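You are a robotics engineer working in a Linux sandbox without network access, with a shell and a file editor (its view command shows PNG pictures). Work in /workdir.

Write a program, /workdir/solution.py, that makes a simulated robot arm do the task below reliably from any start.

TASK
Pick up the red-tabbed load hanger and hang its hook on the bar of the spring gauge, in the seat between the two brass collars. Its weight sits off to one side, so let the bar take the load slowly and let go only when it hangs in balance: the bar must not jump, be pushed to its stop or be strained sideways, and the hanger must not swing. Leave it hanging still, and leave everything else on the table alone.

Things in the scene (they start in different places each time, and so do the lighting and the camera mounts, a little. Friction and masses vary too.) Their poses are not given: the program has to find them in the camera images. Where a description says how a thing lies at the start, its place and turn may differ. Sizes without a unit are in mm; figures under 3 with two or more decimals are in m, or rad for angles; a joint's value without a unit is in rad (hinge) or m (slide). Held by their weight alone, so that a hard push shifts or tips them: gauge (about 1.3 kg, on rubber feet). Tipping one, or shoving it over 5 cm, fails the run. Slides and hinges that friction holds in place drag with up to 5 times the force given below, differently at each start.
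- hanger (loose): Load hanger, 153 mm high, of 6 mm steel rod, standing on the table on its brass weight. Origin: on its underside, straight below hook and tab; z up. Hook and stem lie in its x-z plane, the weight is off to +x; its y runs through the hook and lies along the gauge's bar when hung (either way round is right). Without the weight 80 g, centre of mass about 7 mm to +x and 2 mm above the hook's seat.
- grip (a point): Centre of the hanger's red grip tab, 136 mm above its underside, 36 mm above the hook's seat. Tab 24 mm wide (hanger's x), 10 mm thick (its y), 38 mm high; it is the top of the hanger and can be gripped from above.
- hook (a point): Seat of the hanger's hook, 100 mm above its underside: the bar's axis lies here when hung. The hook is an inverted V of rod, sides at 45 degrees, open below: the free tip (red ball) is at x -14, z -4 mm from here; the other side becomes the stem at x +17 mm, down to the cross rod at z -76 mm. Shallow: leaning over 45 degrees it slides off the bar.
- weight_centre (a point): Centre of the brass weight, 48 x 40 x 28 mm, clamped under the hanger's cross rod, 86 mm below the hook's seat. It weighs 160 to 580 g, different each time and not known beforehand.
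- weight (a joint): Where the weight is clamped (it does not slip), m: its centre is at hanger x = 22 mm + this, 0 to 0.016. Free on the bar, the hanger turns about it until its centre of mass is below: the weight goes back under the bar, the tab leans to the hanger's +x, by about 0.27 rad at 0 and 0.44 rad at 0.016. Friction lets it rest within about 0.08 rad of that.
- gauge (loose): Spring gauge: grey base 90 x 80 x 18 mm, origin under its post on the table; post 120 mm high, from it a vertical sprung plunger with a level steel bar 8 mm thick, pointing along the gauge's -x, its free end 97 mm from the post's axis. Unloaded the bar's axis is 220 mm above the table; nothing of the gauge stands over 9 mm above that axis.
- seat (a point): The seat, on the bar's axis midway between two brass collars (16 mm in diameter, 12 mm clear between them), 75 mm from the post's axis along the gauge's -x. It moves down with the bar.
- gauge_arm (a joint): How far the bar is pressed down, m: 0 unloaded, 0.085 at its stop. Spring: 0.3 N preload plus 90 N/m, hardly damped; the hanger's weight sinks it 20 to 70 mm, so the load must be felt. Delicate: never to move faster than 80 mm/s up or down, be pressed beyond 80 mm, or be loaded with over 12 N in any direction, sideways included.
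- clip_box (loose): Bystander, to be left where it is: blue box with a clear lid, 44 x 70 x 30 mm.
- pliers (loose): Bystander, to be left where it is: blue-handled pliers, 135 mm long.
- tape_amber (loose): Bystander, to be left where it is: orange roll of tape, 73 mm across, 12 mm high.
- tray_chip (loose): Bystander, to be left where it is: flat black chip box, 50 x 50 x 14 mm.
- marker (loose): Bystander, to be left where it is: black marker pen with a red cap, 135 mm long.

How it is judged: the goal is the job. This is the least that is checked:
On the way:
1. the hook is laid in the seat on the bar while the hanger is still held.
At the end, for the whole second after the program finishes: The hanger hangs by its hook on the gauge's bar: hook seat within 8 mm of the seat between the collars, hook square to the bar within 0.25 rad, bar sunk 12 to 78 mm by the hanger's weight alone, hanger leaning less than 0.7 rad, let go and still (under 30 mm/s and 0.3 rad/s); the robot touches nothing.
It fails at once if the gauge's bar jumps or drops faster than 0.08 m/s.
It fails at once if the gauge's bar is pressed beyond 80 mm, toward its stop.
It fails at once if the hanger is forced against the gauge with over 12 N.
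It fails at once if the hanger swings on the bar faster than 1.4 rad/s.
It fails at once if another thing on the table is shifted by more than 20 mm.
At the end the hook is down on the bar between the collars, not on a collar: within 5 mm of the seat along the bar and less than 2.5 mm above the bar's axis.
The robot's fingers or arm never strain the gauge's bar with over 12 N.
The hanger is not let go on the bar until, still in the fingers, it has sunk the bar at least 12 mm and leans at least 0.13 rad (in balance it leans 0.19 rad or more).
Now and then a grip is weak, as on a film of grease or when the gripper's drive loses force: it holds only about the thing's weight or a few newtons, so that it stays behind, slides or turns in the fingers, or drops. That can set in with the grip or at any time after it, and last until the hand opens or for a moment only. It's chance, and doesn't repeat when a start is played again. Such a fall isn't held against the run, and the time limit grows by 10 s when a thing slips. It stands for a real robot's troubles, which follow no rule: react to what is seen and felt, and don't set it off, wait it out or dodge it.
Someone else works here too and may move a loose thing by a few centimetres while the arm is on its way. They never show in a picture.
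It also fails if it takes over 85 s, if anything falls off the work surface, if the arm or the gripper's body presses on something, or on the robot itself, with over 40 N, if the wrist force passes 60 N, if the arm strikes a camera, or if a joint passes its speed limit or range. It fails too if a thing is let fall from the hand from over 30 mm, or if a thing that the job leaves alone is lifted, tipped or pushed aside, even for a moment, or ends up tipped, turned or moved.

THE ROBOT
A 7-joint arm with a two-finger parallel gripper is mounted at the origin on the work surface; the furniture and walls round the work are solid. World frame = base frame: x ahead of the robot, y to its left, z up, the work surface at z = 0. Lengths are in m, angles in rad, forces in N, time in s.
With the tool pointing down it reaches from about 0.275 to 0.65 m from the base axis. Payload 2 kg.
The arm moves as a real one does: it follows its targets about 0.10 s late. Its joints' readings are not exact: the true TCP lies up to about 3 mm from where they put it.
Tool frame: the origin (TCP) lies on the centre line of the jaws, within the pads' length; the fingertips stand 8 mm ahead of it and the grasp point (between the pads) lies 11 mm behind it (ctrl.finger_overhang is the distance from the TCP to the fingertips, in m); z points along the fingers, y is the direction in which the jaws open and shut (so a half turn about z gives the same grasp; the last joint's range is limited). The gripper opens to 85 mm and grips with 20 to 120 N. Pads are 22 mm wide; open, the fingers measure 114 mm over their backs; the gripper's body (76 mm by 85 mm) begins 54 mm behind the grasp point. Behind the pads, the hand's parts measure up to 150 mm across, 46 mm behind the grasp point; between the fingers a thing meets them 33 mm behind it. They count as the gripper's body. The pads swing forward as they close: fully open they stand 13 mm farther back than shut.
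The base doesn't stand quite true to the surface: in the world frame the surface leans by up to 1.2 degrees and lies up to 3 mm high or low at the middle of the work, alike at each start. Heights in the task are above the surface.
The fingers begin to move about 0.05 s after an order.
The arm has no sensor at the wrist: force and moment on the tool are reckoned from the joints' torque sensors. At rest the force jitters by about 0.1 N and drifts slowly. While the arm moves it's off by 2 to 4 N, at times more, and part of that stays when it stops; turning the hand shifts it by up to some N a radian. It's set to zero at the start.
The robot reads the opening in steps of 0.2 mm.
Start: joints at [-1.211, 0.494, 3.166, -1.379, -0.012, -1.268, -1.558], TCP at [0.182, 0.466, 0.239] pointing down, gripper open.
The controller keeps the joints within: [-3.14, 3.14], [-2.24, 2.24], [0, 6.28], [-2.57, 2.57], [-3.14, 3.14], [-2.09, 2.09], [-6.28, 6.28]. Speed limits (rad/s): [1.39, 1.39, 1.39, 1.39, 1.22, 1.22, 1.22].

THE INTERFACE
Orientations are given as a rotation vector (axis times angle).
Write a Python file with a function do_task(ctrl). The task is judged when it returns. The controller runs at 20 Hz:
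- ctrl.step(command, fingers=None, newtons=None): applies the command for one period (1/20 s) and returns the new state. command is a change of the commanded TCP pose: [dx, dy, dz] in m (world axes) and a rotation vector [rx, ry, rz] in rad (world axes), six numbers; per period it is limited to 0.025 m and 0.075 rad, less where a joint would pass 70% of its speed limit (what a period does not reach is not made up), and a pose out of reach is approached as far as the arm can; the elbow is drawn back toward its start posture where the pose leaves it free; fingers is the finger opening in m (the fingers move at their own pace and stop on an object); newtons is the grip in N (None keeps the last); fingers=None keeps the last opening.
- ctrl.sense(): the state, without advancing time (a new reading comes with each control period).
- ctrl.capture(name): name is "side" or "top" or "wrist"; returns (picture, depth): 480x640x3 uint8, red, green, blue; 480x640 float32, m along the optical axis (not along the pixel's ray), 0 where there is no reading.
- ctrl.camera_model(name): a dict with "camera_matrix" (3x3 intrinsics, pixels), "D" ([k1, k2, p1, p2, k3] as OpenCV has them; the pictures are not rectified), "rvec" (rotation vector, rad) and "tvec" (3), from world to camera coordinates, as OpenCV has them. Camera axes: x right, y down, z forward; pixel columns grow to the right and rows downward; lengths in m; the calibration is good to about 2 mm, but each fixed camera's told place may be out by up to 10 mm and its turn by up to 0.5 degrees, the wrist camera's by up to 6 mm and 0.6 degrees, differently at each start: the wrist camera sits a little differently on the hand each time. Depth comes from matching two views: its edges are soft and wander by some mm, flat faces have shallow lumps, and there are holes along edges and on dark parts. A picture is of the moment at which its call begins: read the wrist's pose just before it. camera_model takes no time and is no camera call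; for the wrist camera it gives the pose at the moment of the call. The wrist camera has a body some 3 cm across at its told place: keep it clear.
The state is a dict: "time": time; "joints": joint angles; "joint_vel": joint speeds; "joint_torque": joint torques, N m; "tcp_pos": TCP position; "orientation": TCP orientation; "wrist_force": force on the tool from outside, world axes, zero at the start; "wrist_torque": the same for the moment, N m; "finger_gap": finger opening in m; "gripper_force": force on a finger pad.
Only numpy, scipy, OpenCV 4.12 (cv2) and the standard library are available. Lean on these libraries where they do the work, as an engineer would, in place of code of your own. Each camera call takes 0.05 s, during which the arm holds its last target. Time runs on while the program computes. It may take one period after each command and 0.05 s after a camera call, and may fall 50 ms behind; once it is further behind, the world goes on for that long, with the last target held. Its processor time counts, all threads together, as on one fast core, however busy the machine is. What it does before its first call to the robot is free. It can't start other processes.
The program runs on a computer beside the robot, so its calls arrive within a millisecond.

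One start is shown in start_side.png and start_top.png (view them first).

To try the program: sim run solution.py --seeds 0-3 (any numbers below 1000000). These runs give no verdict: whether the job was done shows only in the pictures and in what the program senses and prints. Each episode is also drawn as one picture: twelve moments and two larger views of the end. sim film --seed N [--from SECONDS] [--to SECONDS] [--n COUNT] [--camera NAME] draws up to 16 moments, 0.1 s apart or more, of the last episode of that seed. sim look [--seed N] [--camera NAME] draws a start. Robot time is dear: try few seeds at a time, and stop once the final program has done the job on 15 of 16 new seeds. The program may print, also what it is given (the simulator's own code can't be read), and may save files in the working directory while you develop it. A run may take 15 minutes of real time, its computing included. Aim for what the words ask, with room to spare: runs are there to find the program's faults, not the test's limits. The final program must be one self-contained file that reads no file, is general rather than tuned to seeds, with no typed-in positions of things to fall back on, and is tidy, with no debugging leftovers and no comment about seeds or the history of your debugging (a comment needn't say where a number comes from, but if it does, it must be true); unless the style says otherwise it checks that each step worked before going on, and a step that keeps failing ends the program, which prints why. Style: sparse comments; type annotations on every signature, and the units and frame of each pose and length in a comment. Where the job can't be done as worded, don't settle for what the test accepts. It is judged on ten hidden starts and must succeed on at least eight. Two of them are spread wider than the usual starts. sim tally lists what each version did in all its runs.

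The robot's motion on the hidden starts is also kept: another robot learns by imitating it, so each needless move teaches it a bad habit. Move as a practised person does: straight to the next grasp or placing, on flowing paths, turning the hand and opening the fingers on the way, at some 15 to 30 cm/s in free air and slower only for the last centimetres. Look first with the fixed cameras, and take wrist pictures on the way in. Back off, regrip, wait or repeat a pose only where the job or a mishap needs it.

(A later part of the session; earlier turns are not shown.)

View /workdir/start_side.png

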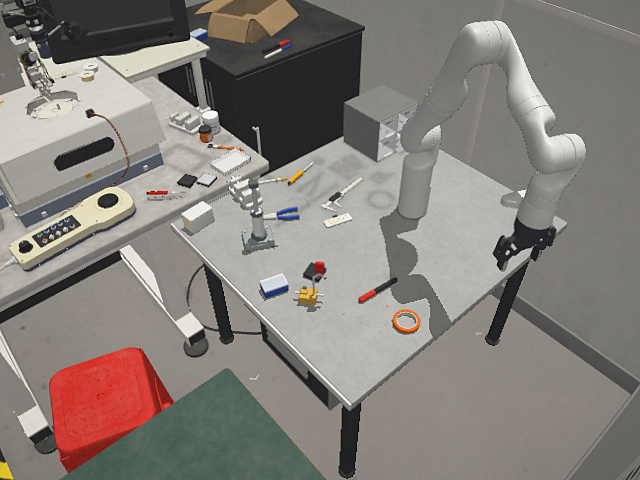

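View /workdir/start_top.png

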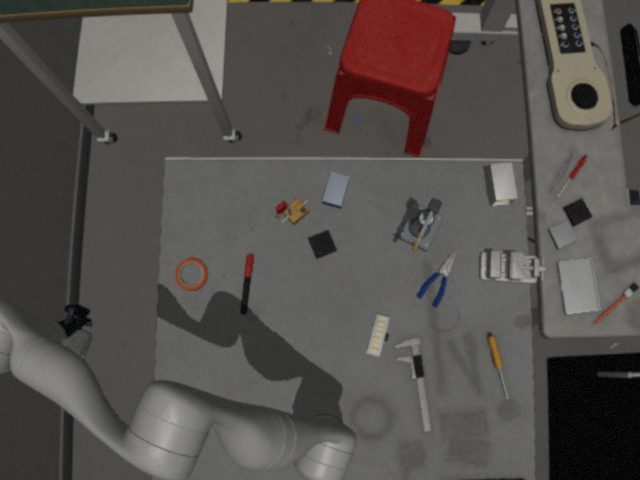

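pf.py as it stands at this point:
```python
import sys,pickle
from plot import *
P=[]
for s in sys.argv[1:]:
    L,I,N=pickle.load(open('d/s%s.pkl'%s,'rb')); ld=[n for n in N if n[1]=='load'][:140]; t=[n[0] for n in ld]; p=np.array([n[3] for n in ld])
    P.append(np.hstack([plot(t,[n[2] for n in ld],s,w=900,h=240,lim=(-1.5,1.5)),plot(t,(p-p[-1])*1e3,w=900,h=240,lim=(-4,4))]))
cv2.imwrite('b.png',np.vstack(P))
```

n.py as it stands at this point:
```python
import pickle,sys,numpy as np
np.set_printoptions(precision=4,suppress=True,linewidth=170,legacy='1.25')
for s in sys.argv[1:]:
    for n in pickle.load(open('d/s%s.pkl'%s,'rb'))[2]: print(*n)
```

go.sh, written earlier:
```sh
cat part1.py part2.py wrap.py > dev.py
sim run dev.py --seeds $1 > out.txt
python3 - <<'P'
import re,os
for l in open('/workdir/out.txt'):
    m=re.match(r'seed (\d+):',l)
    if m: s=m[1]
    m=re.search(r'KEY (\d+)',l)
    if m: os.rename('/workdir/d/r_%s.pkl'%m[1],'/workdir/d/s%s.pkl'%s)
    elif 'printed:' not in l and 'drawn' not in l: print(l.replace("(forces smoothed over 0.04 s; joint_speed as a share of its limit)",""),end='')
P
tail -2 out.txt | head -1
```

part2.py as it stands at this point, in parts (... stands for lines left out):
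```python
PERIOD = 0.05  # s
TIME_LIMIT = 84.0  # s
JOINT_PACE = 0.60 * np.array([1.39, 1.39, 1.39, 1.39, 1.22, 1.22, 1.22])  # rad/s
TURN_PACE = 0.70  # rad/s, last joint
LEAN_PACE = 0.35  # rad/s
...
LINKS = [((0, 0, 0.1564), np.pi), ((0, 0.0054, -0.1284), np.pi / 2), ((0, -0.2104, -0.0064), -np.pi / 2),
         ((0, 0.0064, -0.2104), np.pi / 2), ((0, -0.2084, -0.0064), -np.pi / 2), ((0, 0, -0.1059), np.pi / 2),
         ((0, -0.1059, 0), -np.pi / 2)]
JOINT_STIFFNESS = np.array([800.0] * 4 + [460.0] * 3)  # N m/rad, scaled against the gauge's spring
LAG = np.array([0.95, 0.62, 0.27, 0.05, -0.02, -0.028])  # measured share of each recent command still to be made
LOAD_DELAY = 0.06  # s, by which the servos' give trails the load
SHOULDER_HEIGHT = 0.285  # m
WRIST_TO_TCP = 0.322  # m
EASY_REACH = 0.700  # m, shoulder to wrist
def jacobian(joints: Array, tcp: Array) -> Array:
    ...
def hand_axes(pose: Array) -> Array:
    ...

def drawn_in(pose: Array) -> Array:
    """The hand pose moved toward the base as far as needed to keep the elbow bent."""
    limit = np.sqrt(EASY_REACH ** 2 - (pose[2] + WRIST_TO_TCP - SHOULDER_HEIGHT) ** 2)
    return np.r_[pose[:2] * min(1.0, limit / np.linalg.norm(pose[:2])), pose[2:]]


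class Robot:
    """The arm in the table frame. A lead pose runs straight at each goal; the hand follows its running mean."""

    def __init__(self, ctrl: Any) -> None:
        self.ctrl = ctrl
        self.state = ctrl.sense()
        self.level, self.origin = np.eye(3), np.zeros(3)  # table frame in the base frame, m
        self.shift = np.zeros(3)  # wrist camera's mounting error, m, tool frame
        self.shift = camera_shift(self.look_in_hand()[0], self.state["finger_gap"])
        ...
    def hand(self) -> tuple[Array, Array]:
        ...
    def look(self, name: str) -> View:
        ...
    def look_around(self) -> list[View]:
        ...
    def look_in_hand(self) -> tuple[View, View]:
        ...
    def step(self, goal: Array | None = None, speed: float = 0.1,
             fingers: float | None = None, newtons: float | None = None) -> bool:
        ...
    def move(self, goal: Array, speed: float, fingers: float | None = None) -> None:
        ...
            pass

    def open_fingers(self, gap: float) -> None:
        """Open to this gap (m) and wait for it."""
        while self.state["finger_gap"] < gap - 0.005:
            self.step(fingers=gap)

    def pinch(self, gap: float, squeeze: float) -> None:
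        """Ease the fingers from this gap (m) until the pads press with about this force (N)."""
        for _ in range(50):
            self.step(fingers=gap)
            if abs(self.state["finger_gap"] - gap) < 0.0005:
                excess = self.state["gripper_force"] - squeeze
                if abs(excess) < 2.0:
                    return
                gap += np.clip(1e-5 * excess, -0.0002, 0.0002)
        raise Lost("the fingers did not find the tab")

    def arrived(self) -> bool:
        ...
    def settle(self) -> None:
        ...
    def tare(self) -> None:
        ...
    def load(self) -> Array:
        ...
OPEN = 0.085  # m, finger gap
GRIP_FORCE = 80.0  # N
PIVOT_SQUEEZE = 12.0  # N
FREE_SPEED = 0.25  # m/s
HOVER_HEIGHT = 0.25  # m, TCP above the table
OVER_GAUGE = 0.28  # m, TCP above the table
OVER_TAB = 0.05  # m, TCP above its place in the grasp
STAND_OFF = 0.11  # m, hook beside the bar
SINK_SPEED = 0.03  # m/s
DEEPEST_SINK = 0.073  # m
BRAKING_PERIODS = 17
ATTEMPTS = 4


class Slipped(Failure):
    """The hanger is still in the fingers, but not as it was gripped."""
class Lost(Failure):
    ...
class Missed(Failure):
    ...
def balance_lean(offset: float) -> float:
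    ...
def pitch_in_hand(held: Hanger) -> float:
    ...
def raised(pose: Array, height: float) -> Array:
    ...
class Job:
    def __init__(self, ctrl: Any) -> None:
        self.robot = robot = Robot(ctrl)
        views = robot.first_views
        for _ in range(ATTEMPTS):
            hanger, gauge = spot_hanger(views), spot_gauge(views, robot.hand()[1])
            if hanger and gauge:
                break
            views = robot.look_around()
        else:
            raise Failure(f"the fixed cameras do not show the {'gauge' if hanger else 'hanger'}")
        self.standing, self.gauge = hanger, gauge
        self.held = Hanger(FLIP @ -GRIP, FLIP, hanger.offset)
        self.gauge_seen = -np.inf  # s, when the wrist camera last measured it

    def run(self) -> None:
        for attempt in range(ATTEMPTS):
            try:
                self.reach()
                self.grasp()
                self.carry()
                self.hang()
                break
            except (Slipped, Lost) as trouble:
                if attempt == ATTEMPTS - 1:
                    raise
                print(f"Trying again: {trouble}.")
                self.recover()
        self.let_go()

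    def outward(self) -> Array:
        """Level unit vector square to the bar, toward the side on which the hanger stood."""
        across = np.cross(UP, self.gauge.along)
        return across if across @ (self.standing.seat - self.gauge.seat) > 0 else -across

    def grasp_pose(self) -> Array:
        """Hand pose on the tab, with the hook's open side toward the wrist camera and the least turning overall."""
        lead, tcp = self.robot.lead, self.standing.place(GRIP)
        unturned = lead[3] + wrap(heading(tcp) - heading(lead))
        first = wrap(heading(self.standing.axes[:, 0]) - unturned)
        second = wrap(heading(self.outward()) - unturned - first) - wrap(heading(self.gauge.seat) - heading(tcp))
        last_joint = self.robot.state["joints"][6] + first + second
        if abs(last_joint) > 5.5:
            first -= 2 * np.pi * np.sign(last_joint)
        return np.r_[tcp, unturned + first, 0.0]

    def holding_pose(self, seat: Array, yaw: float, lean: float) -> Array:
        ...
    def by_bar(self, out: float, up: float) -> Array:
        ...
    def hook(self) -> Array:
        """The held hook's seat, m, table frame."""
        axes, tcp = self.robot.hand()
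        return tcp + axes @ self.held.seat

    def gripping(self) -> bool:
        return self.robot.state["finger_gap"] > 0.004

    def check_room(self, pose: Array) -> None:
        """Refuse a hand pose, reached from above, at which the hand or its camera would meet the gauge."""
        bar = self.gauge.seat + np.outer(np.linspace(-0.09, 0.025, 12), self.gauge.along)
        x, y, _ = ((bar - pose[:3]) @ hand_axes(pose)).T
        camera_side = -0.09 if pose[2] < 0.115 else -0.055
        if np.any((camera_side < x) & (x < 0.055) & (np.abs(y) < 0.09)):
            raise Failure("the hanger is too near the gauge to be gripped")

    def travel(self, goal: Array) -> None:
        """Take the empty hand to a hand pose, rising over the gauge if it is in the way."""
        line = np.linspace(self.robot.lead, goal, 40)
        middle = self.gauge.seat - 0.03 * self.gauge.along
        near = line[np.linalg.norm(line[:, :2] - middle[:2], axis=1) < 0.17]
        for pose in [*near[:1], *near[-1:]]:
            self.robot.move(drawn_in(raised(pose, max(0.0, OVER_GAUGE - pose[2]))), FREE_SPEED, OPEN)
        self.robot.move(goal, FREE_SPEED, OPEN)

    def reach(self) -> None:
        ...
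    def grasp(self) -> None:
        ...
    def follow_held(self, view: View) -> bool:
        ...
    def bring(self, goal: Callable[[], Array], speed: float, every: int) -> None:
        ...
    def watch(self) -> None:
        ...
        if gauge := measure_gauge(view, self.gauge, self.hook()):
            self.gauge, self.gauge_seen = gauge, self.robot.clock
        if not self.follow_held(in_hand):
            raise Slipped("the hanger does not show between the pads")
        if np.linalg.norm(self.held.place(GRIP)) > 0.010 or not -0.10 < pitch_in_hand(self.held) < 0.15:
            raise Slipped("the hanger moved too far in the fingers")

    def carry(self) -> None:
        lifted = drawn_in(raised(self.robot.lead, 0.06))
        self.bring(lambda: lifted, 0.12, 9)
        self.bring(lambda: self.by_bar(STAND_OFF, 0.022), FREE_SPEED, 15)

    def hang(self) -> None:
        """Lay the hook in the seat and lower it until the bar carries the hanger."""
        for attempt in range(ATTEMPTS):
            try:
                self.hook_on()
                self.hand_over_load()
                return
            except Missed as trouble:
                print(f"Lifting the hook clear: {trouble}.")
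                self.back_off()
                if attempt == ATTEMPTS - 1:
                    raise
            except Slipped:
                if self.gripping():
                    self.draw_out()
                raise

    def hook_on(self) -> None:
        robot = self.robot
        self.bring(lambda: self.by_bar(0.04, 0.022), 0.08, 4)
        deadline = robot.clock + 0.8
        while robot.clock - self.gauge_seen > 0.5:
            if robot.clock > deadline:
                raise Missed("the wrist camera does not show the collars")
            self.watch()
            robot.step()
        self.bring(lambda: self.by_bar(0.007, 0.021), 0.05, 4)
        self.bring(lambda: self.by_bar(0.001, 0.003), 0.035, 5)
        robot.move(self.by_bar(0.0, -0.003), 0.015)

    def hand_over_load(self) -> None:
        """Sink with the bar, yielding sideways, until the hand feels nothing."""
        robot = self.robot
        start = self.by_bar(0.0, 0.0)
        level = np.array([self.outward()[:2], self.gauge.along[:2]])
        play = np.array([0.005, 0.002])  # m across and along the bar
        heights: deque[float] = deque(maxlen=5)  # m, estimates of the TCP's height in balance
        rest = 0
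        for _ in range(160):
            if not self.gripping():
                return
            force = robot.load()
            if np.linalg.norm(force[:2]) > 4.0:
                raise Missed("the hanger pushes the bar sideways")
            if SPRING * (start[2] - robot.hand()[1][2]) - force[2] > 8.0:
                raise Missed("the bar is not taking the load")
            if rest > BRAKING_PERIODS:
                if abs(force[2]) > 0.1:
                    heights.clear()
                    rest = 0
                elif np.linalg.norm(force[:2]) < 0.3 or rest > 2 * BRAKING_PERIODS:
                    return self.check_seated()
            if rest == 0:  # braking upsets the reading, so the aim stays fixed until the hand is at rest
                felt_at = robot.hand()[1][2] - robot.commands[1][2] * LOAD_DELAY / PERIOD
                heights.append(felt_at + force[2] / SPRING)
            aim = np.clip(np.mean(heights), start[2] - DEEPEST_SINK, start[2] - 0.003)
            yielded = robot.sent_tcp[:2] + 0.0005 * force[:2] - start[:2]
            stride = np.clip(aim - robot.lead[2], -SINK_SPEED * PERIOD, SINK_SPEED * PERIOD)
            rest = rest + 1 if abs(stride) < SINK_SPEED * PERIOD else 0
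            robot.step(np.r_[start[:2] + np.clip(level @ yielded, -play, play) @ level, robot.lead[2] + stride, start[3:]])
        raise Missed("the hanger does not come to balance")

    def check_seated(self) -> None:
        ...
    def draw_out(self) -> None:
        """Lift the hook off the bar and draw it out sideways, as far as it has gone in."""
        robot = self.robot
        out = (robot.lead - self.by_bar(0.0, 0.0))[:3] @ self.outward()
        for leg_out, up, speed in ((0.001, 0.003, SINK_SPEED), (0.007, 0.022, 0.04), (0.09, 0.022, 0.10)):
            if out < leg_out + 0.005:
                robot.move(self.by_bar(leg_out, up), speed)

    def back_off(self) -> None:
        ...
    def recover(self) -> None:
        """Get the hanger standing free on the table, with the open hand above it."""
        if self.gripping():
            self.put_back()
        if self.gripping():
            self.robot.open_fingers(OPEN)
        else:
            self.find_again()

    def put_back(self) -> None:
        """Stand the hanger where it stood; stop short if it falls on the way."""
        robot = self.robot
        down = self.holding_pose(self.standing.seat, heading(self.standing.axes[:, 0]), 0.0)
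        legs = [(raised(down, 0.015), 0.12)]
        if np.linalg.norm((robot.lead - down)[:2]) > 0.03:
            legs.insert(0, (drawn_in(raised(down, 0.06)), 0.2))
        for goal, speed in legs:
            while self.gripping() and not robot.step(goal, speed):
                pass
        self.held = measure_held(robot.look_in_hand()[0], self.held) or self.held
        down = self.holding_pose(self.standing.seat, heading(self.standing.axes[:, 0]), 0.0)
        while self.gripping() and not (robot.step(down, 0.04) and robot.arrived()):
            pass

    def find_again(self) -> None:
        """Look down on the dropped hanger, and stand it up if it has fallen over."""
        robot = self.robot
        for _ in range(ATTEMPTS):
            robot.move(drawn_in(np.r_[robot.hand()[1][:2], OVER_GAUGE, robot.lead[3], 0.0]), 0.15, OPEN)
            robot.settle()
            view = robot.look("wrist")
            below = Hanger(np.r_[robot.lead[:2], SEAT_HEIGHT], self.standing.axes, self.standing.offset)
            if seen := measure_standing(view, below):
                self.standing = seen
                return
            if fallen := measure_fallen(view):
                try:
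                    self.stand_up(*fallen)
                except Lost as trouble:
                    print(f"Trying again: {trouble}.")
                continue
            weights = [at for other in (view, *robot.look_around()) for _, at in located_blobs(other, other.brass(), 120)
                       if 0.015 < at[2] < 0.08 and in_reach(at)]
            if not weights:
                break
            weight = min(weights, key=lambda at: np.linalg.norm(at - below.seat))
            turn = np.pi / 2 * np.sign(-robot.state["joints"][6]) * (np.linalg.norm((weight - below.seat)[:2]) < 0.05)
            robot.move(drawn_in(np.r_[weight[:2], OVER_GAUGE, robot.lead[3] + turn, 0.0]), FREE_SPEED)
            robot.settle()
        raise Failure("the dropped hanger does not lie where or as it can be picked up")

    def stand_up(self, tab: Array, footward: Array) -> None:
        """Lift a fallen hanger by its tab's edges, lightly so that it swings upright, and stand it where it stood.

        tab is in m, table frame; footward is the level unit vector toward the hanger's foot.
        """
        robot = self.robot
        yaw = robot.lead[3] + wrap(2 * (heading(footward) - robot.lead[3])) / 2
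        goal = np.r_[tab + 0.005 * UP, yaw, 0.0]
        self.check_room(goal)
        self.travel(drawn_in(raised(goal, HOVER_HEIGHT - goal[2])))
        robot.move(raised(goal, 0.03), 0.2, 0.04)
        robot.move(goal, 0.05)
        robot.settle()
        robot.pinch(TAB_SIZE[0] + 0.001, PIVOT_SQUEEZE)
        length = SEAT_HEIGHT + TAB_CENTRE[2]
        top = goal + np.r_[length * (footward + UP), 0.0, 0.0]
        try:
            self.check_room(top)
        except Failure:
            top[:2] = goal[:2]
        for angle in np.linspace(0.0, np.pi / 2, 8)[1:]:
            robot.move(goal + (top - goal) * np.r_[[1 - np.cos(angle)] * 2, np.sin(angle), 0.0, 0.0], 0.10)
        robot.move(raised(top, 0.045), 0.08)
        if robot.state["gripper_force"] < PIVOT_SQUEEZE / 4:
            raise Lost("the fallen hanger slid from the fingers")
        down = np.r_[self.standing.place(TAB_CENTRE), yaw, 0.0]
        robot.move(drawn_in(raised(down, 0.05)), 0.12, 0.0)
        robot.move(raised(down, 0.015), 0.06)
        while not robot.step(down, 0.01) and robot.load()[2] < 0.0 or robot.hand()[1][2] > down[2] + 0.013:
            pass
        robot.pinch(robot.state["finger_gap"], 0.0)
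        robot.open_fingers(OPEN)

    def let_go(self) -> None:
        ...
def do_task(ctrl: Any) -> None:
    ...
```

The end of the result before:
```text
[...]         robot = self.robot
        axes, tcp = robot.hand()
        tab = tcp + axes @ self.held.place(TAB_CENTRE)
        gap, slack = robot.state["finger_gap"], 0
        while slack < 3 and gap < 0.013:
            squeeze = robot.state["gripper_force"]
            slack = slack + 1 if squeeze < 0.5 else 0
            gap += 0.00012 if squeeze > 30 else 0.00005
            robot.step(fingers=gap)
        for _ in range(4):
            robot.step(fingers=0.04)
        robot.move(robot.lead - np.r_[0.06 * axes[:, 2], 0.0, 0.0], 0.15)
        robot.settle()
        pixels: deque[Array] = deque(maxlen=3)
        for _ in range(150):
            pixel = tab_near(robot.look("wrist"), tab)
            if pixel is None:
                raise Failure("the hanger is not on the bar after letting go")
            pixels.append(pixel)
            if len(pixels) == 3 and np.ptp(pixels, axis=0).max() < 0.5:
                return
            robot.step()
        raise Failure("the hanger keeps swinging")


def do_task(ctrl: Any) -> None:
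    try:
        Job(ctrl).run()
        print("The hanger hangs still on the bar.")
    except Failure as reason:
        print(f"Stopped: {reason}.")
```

```bash
cd /workdir; python3 pf.py 22 25 24 13; python3 n.py 25 | grep -E "held|measure_gauge" | tail -18 | cut -c1-110; python3 - <<'E'
import pickle,numpy as np
for s in (22,25):
  L,I,N=pickle.load(open('/workdir/d/s%d.pkl'%s,'rb')); t=[n[0] for n in N if n[1]=='load']
  print([(round(l['time'],2),round(l['gripper_force'])) for l in L if t[0]-4<l['time']<t[-1] and l['gripper_force']<70])
  for l in [l for l in L if t[0]<l['time']<t[-1]][::14]: print(l['joints'].round(2),l['joint_vel'].round(2))
E
```

View /workdir/b.png

```text
29.67 measure_held (array([-0.0007,  0.0001,  0.0253]), 0.010757707450052022, (True,))
30.47 measure_gauge None
30.47 measure_held (array([-0.0008,  0.0001,  0.0252]), 0.009386306166406004, (True,))
31.42 measure_gauge None
31.42 measure_held (array([-0.0006,  0.0001,  0.0252]), 0.00978436892009719, (True,))
31.67 measure_gauge None
31.67 measure_held (array([-0.0005,  0.0001,  0.0252]), 0.007755757603707892, (True,))
31.92 measure_gauge (array([ 0.384 , -0.2333,  0.2201]), -0.13522029520075302)
31.92 measure_held (array([-0.0007,  0.0001,  0.0252]), 0.009286603420343903, (True,))
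32.17 measure_gauge (array([ 0.3839, -0.2331,  0.2203]), -0.13150411640426757)
32.17 measure_held (array([-0.0007,  0.0001,  0.0252]), 0.00851474865055918, (True,))
32.47 measure_gauge (array([ 0.3838, -0.233 ,  0.2202]), -0.11546899034734694)
32.47 measure_held (array([-0.0007,  0.0001,  0.0253]), 0.009556900261402265, (False,))
32.72 measure_gauge (array([ 0.3838, -0.2331,  0.2204]), -0.12162375591833297)
32.72 measure_held (array([-0.0007,  0.0001,  0.0252]), 0.009195626417609843, (False,))
33.22 measure_gauge None
33.22 measure_held (array([-0.0007,  0.0002,  0.0253]), 0.010017889113205487, (False,))
36.97 measure_held (array([-0.0007,  0.0002,  0.0252]), 0.009583935954060034, (False,))
[(12.72, 10), (12.78, 10), (12.82, 10), (12.88, 10), (12.93, 10), (12.97, 10), (13.03, 10), (13.07, 10), (13.12, 10), (13.18, 10), (13.22, 10), (13.28, 10), (13.32, 10), (13.38, 10), (13.43, 10), (13.47, 10), (13.53, 10), (13.57, 10), (13.62, 10), (13.68, 10), (13.72, 10), (13.78, 10), (13.82, 10), (13.88, 10), (13.93, 10), (13.97, 10), (14.03, 10), (14.07, 10), (14.12, 10), (14.18, 10), (14.22, 10), (14.28, 10), (14.32, 10), (14.38, 10), (14.43, 10), (14.47, 10), (14.53, 10), (14.57, 10), (14.62, 10), (14.68, 10), (14.72, 10), (14.78, 10), (14.82, 11), (14.88, 11), (14.93, 11), (14.97, 11), (15.03, 11), (15.07, 11), (15.12, 11), (15.18, 11), (17.57, 66), (17.62, 57), (17.68, 53), (17.73, 48), (17.77, 43), (17.82, 39), (17.88, 34), (17.93, 29), (17.98, 24), (18.02, 20), (18.07, 15), (18.12, 10), (18.18, 7), (18.23, 4), (18.27, 3), (18.32, 1), (18.38, 1), (18.43, 0), (18.48, 0), (18.52, 0), (18.57, 0), (18.62, 0), (18.68, 0), (18.73, 0), (18.77, 0), (18.82, 0), (18.88, 0), (18.93, 0), (18.98, 0), (19.02, 0), (19.07, 0), (19.12, 0), (19.18, 0), (19.23, 0), (19.27, 0), (19.32, 0), (19.38, 0), (19.43, 0), (19.48, 0), (19.52, 0), (19.57, 0), (19.62, 0), (19.68, 0), (19.73, 0), (19.77, 0), (19.82, 0), (19.88, 0), (19.93, 0), (19.98, 0), (20.02, 0), (20.07, 0), (20.12, 0), (20.18, 0), (20.27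, 0), (20.32, 0), (20.38, 0), (20.43, 0), (20.48, 0), (20.52, 0), (20.57, 0), (20.62, 0), (20.68, 0), (20.73, 0), (20.77, 0), (20.82, 0), (20.88, 0), (20.93, 0), (20.98, 0), (21.02, 0), (21.07, 0), (21.12, 0), (21.18, 0), (21.23, 0), (21.27, 0), (21.32, 0), (21.38, 0), (21.43, 0), (21.48, 0), (21.52, 0), (21.57, 0), (21.62, 0), (21.68, 0), (21.73, 0), (21.77, 0), (21.82, 0), (21.88, 0), (21.93, 0), (21.98, 0), (22.02, 0), (22.07, 0), (22.12, 0), (22.18, 0), (22.23, 0), (22.27, 0), (22.32, 0), (22.38, 0), (22.43, 0), (22.48, 0), (22.57, 0), (22.62, 0), (22.68, 0), (22.73, 0), (22.77, 0), (22.88, 0), (22.93, 0), (22.98, 0), (23.02, 0), (23.07, 0), (23.18, 0), (23.23, 0), (23.27, 0), (23.32, 0), (23.38, 0), (23.48, 0), (23.52, 0), (23.57, 0), (23.62, 0), (23.68, 0), (23.77, 0), (23.82, 0), (23.88, 0), (23.93, 0), (23.98, 0), (24.07, 0), (24.12, 0), (24.18, 0), (24.23, 0), (24.27, 0), (24.32, 0), (24.38, 0), (24.43, 0), (24.48, 0), (24.52, 0), (24.57, 0), (24.62, 0), (24.68, 0), (24.73, 0), (24.77, 0), (24.82, 0), (24.88, 0), (24.93, 0), (24.98, 12)]
[ 0.13  0.56  3.19 -1.53 -0.01 -1.07 -1.88] [ 0.01  0.07 -0.01 -0.09  0.    0.16 -0.  ]
[ 0.14  0.58  3.18 -1.55 -0.01 -1.02 -1.88] [ 0.    0.   -0.   -0.01  0.    0.02 -0.  ]
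[ 0.14  0.58  3.18 -1.55 -0.   -1.01 -1.88] [ 0.    0.01 -0.   -0.    0.    0.   -0.  ]
[ 0.14  0.58  3.18 -1.55 -0.   -1.01 -1.88] [ 0. -0. -0.  0.  0. -0.  0.]
[ 0.14  0.51  3.18 -1.45 -0.   -1.19 -1.88] [-0.   -0.14  0.    0.29  0.   -0.42 -0.  ]
[ 0.14  0.46  3.18 -1.28  0.   -1.4  -1.88] [ 0.    0.   -0.    0.    0.   -0.01  0.02]
[ 0.18  0.47  3.11 -1.3   0.03 -1.38 -1.57] [ 0.08  0.01 -0.13 -0.03  0.06  0.04  0.65]
[ 0.23  0.47  3.03 -1.32  0.07 -1.36 -1.11] [ 0.07  0.01 -0.1  -0.04  0.05  0.04  0.66]
[ 0.27  0.48  2.97 -1.35  0.1  -1.33 -0.65] [ 0.05  0.01 -0.08 -0.03  0.04  0.04  0.67]
[ 0.27  0.54  2.98 -1.49  0.11 -1.13 -0.4 ] [-0.03  0.14  0.07 -0.23  0.    0.39  0.03]
[ 0.24  0.61  3.03 -1.57  0.1  -0.97 -0.39] [-0.02  0.    0.03 -0.01 -0.02  0.01  0.01]
[ 0.22  0.61  3.06 -1.57  0.08 -0.97 -0.37] [-0.02 -0.    0.04 -0.   -0.03  0.    0.02]
[ 0.21  0.59  3.08 -1.56  0.06 -1.   -0.36] [-0.02 -0.11  0.03  0.12 -0.03 -0.23  0.03]
[ 0.12  0.53  3.14 -1.48  0.04 -1.16 -0.54] [-0.25 -0.01  0.16  0.04 -0.03 -0.1  -0.67]
[-0.04  0.54  3.25 -1.42  0.   -1.26 -1.03] [-0.18  0.04  0.11  0.11 -0.07 -0.18 -0.65]
[-0.13  0.57  3.31 -1.33 -0.07 -1.4  -1.49] [-0.08  0.04  0.06  0.12 -0.12 -0.16 -0.6 ]
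[-0.17  0.59  3.34 -1.27 -0.17 -1.49 -1.93] [-0.03  0.    0.01  0.05 -0.15 -0.08 -0.58]
[-0.19  0.57  3.34 -1.28 -0.28 -1.5  -2.37] [-0.01 -0.06 -0.01 -0.07 -0.15  0.06 -0.58]
[-0.21  0.49  3.33 -1.37 -0.38 -1.39 -2.79] [-0.05 -0.13 -0.02 -0.18 -0.11  0.21 -0.58]
[-0.27  0.44  3.29 -1.45 -0.41 -1.27 -3.1 ] [-0.1   0.04 -0.13  0.07  0.04  0.05 -0.19]
[-0.31  0.51  3.2  -1.33 -0.37 -1.3  -3.15] [-0.05  0.02 -0.08  0.03  0.03  0.03 -0.11]
[-0.34  0.52  3.16 -1.34 -0.35 -1.25 -3.22] [ 0.01  0.03 -0.05 -0.06  0.02  0.1  -0.01]
[-0.33  0.54  3.12 -1.37 -0.34 -1.2  -3.23] [ 0.02  0.01 -0.04 -0.03  0.01  0.05 -0.  ]
[-0.32  0.55  3.1  -1.41 -0.34 -1.15 -3.22] [ 0.02  0.03 -0.03 -0.05  0.01  0.08  0.02]
[-0.3   0.57  3.08 -1.44 -0.33 -1.09 -3.21] [ 0.02  0.03 -0.03 -0.05  0.    0.08  0.02]
[-0.3   0.58  3.06 -1.46 -0.33 -1.06 -3.2 ] [ 0.01  0.   -0.02  0.    0.01  0.   -0.01]
[(14.77, 9), (14.82, 9), (14.87, 9), (14.92, 9), (14.97, 9), (15.02, 9), (15.07, 9), (15.12, 9), (15.17, 9), (15.22, 9), (15.27, 9), (15.32, 9), (15.37, 9), (15.42, 9), (15.47, 9), (15.52, 9), (15.57, 9), (15.62, 9), (15.67, 9), (15.72, 9), (15.77, 9), (15.82, 9), (15.87, 9), (15.92, 9), (15.97, 9), (16.02, 9), (16.07, 9), (16.12, 9), (16.17, 9), (16.22, 9), (16.27, 9), (16.32, 9), (16.37, 9), (20.07, 69), (20.12, 66), (20.17, 63), (20.22, 60), (20.27, 57), (20.32, 54), (20.37, 50), (20.42, 47), (20.47, 44), (20.52, 40), (20.57, 37), (20.62, 34), (20.67, 30), (20.72, 27), (20.77, 24), (20.82, 21), (20.87, 17), (20.92, 14), (20.97, 11), (21.02, 9), (21.07, 7), (21.12, 5), (21.17, 4), (21.22, 3), (21.27, 2), (21.32, 2), (21.37, 2), (21.42, 2), (21.47, 2), (21.52, 2), (21.57, 0), (21.62, 0), (21.67, 0), (21.72, 0), (21.77, 0), (21.82, 0), (21.87, 0), (21.92, 0), (21.97, 0), (22.02, 0), (22.07, 0), (22.12, 0), (22.17, 0), (22.22, 0), (22.27, 0), (22.32, 0), (22.37, 0), (22.42, 0), (22.47, 0), (22.52, 0), (22.57, 0), (22.62, 0), (22.67, 0), (22.72, 0), (22.77, 0), (22.82, 0), (22.87, 0), (22.92, 0), (22.97, 0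), (23.02, 0), (23.07, 0), (23.12, 0), (23.17, 0), (23.22, 0), (23.27, 0), (23.32, 0), (23.42, 0), (23.47, 0), (23.52, 0), (23.57, 0), (23.62, 0), (23.67, 0), (23.72, 0), (23.77, 0), (23.82, 0), (23.87, 0), (23.92, 0), (23.97, 0), (24.02, 0), (24.07, 0), (24.12, 0), (24.17, 0), (24.22, 0), (24.27, 0), (24.32, 0), (24.37, 0), (24.42, 0), (24.47, 0), (24.52, 0), (24.57, 0), (24.62, 0), (24.67, 0), (24.72, 0), (24.77, 0), (24.82, 0), (24.87, 0), (24.92, 0), (24.97, 0), (25.02, 0), (25.07, 0), (25.12, 0), (25.17, 0), (25.22, 0), (25.27, 0), (25.32, 0), (25.37, 0), (25.42, 0), (25.47, 0), (25.52, 0), (25.57, 0), (25.67, 0), (25.72, 0), (25.77, 0), (25.82, 0), (25.87, 0), (25.97, 0), (26.02, 0), (26.07, 0), (26.12, 0), (26.17, 0), (26.27, 0), (26.32, 0), (26.37, 0), (26.42, 0), (26.47, 0), (26.57, 0), (26.62, 0), (26.67, 0), (26.72, 0), (26.77, 0), (26.87, 0), (26.92, 0), (26.97, 0), (27.02, 0), (27.07, 0), (27.17, 0), (27.22, 0), (27.32, 0), (27.37, 0), (27.42, 0), (27.47, 0), (27.52, 0), (27.57, 0), (27.62, 0), (27.67, 0), (27.72, 0), (27.77, 0), (27.82, 0), (27.87, 0), (27.92, 0), (27.97, 0), (28.02, 0), (28.07, 0), (28.12, 0), (28.17, 0), (28.22, 12)]
[-0.31  0.75  3.16 -1.18  0.   -1.23  0.26] [-0.    0.05  0.01 -0.1  -0.    0.15  0.  ]
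[-0.31  0.76  3.17 -1.2  -0.   -1.19  0.26] [-0.   -0.    0.   -0.01 -0.    0.02  0.  ]
[-0.31  0.76  3.17 -1.21 -0.   -1.18  0.26] [-0.   -0.    0.   -0.01 -0.    0.01  0.  ]
[-0.31  0.76  3.17 -1.21 -0.   -1.17  0.26] [-0.    0.    0.    0.   -0.01  0.01  0.  ]
[-0.31  0.77  3.17 -1.21 -0.01 -1.17  0.27] [ 0.01  0.02  0.01 -0.02  0.01 -0.01  0.  ]
[-0.31  0.76  3.17 -1.2  -0.01 -1.2   0.27] [-0.   -0.08  0.    0.14  0.   -0.23 -0.  ]
[-0.31  0.7   3.18 -0.99 -0.01 -1.47  0.27] [-0.   -0.05  0.01  0.38 -0.   -0.42 -0.  ]
[-0.31  0.69  3.17 -0.9   0.   -1.56  0.33] [ 0.05  0.01 -0.1  -0.02  0.06  0.03  0.48]
[-0.27  0.7   3.08 -0.92  0.06 -1.54  0.78] [ 0.05  0.02 -0.11 -0.02  0.07  0.03  0.66]
[-0.24  0.72  3.02 -0.93  0.1  -1.51  1.24] [ 0.04  0.02 -0.08 -0.02  0.05  0.03  0.67]
[-0.21  0.73  2.97 -0.97  0.13 -1.46  1.69] [ 0.    0.03  0.02 -0.24 -0.01  0.28  0.28]
[-0.23  0.79  3.02 -1.16  0.11 -1.21  1.74] [-0.03  0.07  0.07 -0.14 -0.03  0.21  0.02]
[-0.24  0.8   3.06 -1.2   0.08 -1.16  1.75] [-0.02 -0.    0.05 -0.   -0.04  0.    0.03]
[-0.26  0.8   3.09 -1.2   0.06 -1.16  1.77] [-0.02 -0.    0.04 -0.   -0.03 -0.    0.02]
[-0.27  0.76  3.11 -1.13  0.04 -1.27  1.78] [-0.01 -0.13  0.04  0.14 -0.04 -0.23 -0.05]
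[-0.26  0.56  3.24 -1.38 -0.03 -1.16  1.41] [-0.03 -0.23  0.18 -0.33 -0.04  0.18 -0.57]
[-0.31  0.39  3.41 -1.61  0.01 -1.07  0.86] [-0.04 -0.1   0.11 -0.11  0.07  0.01 -0.43]
[-0.33  0.3   3.52 -1.68  0.11 -1.12  0.35] [ 0.   -0.08  0.14 -0.03  0.14 -0.15 -0.75]
[-0.19  0.28  3.6  -1.67  0.17 -1.21  0.04] [ 0.27  0.01 -0.06  0.03  0.02  0.05  0.21]
[-0.03  0.3   3.54 -1.63  0.17 -1.18  0.17] [ 0.19  0.01 -0.08  0.02  0.02  0.03  0.13]
[ 0.06  0.31  3.48 -1.65  0.19 -1.13  0.19] [ 0.09  0.03 -0.08 -0.06  0.02  0.09 -0.02]
[ 0.11  0.33  3.43 -1.68  0.2  -1.09  0.17] [ 0.05  0.02 -0.07 -0.05  0.03  0.08 -0.04]
[ 0.14  0.35  3.39 -1.72  0.22 -1.03  0.15] [ 0.04  0.03 -0.05 -0.06  0.02  0.09 -0.05]
[ 0.16  0.37  3.36 -1.76  0.24 -0.97  0.12] [ 0.03  0.03 -0.04 -0.05  0.02  0.08 -0.04]
[ 0.18  0.38  3.34 -1.77  0.25 -0.94  0.1 ] [ 0.02 -0.   -0.03  0.    0.01 -0.   -0.01]
```

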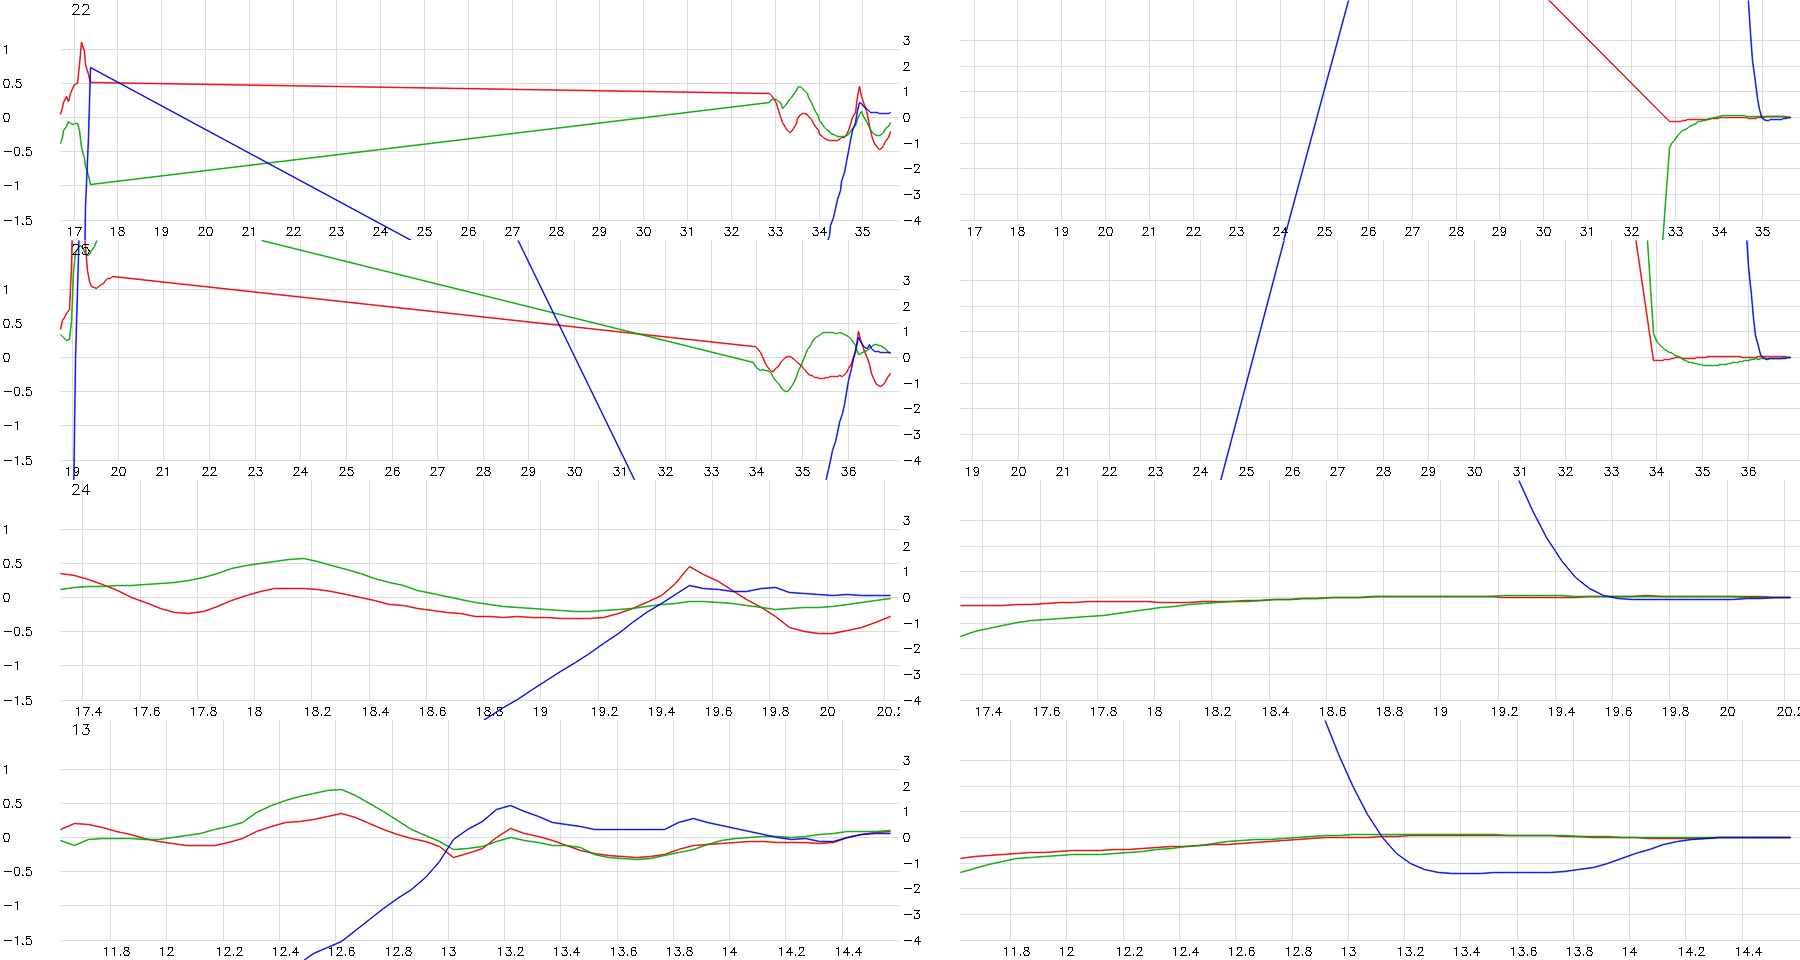

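```bash
cd /workdir; python3 - <<'E'
s=open('part2.py').read()
def rep(a,b):
    global s
    assert a in s,a
    s=s.replace(a,b)
def cut(a,b,n):
    global s
    i=s.index(a); s=s[:i]+n+s[s.index(b,i):]
cut("    limit = np.sqrt(EASY","\n\nclass Robot",'''    wrist = pose[:3] - WRIST_TO_TCP * hand_axes(pose)[:, 2]
    limit = np.sqrt(EASY_REACH ** 2 - (wrist[2] - SHOULDER_HEIGHT) ** 2)
    return np.r_[pose[:2] - wrist[:2] * max(0.0, 1 - limit / np.linalg.norm(wrist[:2])), pose[2:]]
''')
cut("    def outward","    def grasp_pose",'''    def outward(self) -> Array:
        """Level unit vector square to the bar, toward the side from which the hook goes on."""
        return self.side * np.cross(UP, self.gauge.along)

    def choose_side(self) -> None:
        """Hook on from the side where the hanger stands, unless the leaning hand cannot reach there."""
        self.side = 1 if np.cross(UP, self.gauge.along) @ (self.standing.seat - self.gauge.seat) > 0 else -1
        entry = self.by_bar(0.04, HOOK_CLEARANCE)
        if np.linalg.norm(drawn_in(entry) - entry) > 0.005:
            self.side = -self.side

''')
rep("        self.gauge_seen = -np.inf","        self.side = 1\n        self.gauge_seen = -np.inf")
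rep("                self.reach()\n","                self.choose_side()\n                self.reach()\n")
cut("    def carry","    def hook_on",'''    def carry(self) -> None:
        """Lift the hanger and take it beside the bar, round the free end if it has to cross over."""
        lifted = drawn_in(raised(self.robot.lead, 0.06))
        self.bring(lambda: lifted, 0.12, 9)
        for pose in self.round_bar(lifted, drawn_in(self.by_bar(STAND_OFF, HOOK_CLEARANCE))):
            self.bring(lambda: pose, FREE_SPEED, 15)
        self.bring(lambda: drawn_in(self.by_bar(STAND_OFF, HOOK_CLEARANCE)), FREE_SPEED, 15)

    def round_bar(self, start: Array, goal: Array) -> list[Array]:
        """Hand poses to pass through between two others so that the hanger does not cross the gauge."""
        line = np.linspace(start, goal, 40)
        beside = (line[:, :3] - self.gauge.seat) @ self.outward()
        if beside[0] * beside[-1] > 0:
            return []
        vias = line[np.abs(beside) < 0.08][[0, -1]]
        short = 0.12 - (vias[:, :3] - self.gauge.seat) @ self.gauge.along
        vias[:, :3] += np.outer(short.clip(0.0), self.gauge.along)
        return list(vias)

    def hang(self) -> None:
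        """Lay the hook in the seat and lower it until the bar carries the hanger."""
        for _ in range(2):
            try:
                self.hook_on()
                self.hand_over_load()
                return
            except Missed as trouble:
                print(f"Lifting the hook clear: {trouble}.")
                self.back_off()
            except Slipped:
                if self.gripping():
                    self.draw_out()
                raise
        raise Slipped("the hook does not seat with this grip")

''')
rep('''            legs.insert(0, (drawn_in(raised(down, 0.06)), 0.2))''','''            above = drawn_in(raised(down, 0.06))
            legs = [(pose, 0.2) for pose in (*self.round_bar(robot.lead, above), above)] + legs''')
s=s.replace(", 0.022)",", HOOK_CLEARANCE)").replace(", 0.021)",", HOOK_CLEARANCE)")
rep('''        for leg_out, up, speed in ((0.001, 0.003, SINK_SPEED), (0.007, 0.022, 0.04), (0.09, 0.022, 0.10)):
            if out < leg_out + 0.005:
                robot.move(self.by_bar(leg_out, up), speed)''','''        legs = (0.001, 0.003, SINK_SPEED), (0.007, HOOK_CLEARANCE, 0.04), (0.09, HOOK_CLEARANCE, 0.10)
        for leg_out, up, speed in legs:
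            if out < leg_out + 0.005:
                robot.move(drawn_in(self.by_bar(leg_out, up)), speed)''')
rep("SINK_SPEED = ","HOOK_CLEARANCE = 0.022  # m, hook above the bar while its tip passes over\nSINK_SPEED = ")
cut("    def check_room","    def travel",'''    def has_room(self, pose: Array) -> bool:
        """Whether the hand and its camera clear the gauge when coming down to this hand pose."""
        bar = self.gauge.seat + np.outer(np.linspace(-0.09, 0.025, 12), self.gauge.along)
        x, y, _ = ((bar - pose[:3]) @ hand_axes(pose)).T
        camera_side = -0.09 if pose[2] < 0.115 else -0.055
        return not np.any((camera_side < x) & (x < 0.055) & (np.abs(y) < 0.09))

    def check_room(self, pose: Array) -> None:
        if not self.has_room(pose):
            raise Failure("the hanger is too near the gauge to be gripped")

''')
rep('''        try:
            self.check_room(top)
        except Failure:
''','''        if not self.has_room(top):
''')
cut("        down = np.r_[self.standing.place(TAB_CENTRE)","        robot.open_fingers(OPEN)\n\n    def let_go",'''        down = np.r_[self.standing.place(TAB_CENTRE), yaw, 0.0]
        above = drawn_in(raised(down, 0.06))
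        for pose in (*self.round_bar(robot.lead, above), above):
            robot.move(pose, 0.12, gap - 0.0003)
        robot.move(raised(down, 0.025), 0.06)
        robot.move(raised(down, -0.003), 0.02, gap)  # the light grip slides once the weight is down
        robot.settle()
        robot.pinch(gap, 0.0)
''')
rep("        robot.pinch(TAB_SIZE[0]","        gap = robot.pinch(TAB_SIZE[0]")
rep('''squeeze: float) -> None:
        """Ease the fingers from this gap (m) until the pads press with about this force (N)."""''','''squeeze: float) -> float:
        """Ease the fingers from this gap to the one (m) at which the pads press with about this force (N)."""''')
rep("                if abs(excess) < 2.0:\n                    return\n","                if abs(excess) < 2.0:\n                    return gap\n")
rep('''            robot.step(np.r_[start[:2] + np.clip(level @ yielded, -play, play) @ level, robot.lead[2] + stride, start[3:]])''','''            robot.step(np.r_[start[:2] + yielded @ level, robot.lead[2] + stride, start[3:]])''')
rep("yielded = robot.sent_tcp[:2] + 0.0005 * force[:2] - start[:2]","yielded = np.clip(level @ (robot.sent_tcp[:2] + SIDE_YIELD * force[:2] - start[:2]), -play, play)")
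rep("DEEPEST_SINK =","SIDE_YIELD = 0.0005  # m/N\nDEEPEST_SINK =")
rep("                    return self.check_seated()","                    self.check_seated()\n                    return")
rep('''            weights = [at for other in (view, *robot.look_around()) for _, at in located_blobs(other, other.brass(), 120)
                       if''','''            weights = [at for other in (view, *robot.look_around())
                       for _, at in located_blobs(other, other.brass(), 120) if''')
open('part2.py','w').write(s)
E
bash go.sh 25-25 "(1.3,.3,.011)"
bash go.sh 26-26 "None
_cs=Job.choose_side
def cs(s): _cs(s); s.side=-s.side
Job.choose_side=cs"; cp $(ls -t pics/* | head -1) c.png; bash go.sh 27-27 "(3.3,99,.00993)"; python3 sm.py 25 27
```

View /workdir/c.png

```text
seed 25: ran (41.12 s, 0.42 s of it while the program computed)
  peaks : {'wrist_N': 25.16, 'joint_speed': 0.63}
    Trying again: the hanger left the fingers.
    The hanger hangs still on the bar.
1 run
seed 25 drawn, picture: /workdir/pics/film_43_25.png
seed 26: ran (21.29 s, 0.34 s of it while the program computed)
  peaks : {'wrist_N': 5.57, 'joint_speed': 0.66}
    The hanger hangs still on the bar.
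1 run
seed 26 drawn, picture: /workdir/pics/film_44_26.png
seed 27: ran (24.11 s, 0.46 s of it while the program computed)
  peaks : {'wrist_N': 5.73, 'joint_speed': 0.66}; upsets: ['hanger was moved 32 mm at 3.5 s']
    Trying again: the hanger moved too far in the fingers.
    Trying again: the wrist camera does not show the hanger standing.
    Trying again: the wrist camera does not show the hanger standing.
    Stopped: the wrist camera does not show the hanger standing.
1 run
seed 27 drawn, picture: /workdir/pics/film_45_27.png
25 coarse 12 0.02 13 -0.05 st 13/14 g 4 W -5.4 lat 0.5 n 61 head [-1.68 -0.52 -1.46] sink 60.0 lean 0.27 zero [-0.02  0.01 -0.01] T 39.51 tabpx [-1.05 -1.16] 5 1.43
26 coarse 15 -0.02 10 0.01 st 6/6 g 1 W -3.5 lat 2.1 n 48 head [-4.47 -0.83  0.1 ] sink 39.3 lean 0.30 zero [-0.   -0.01  0.  ] T 19.77 tabpx [-2.95 -0.08] 4 0.97
27 ERR IndexError('list index out of range')
```

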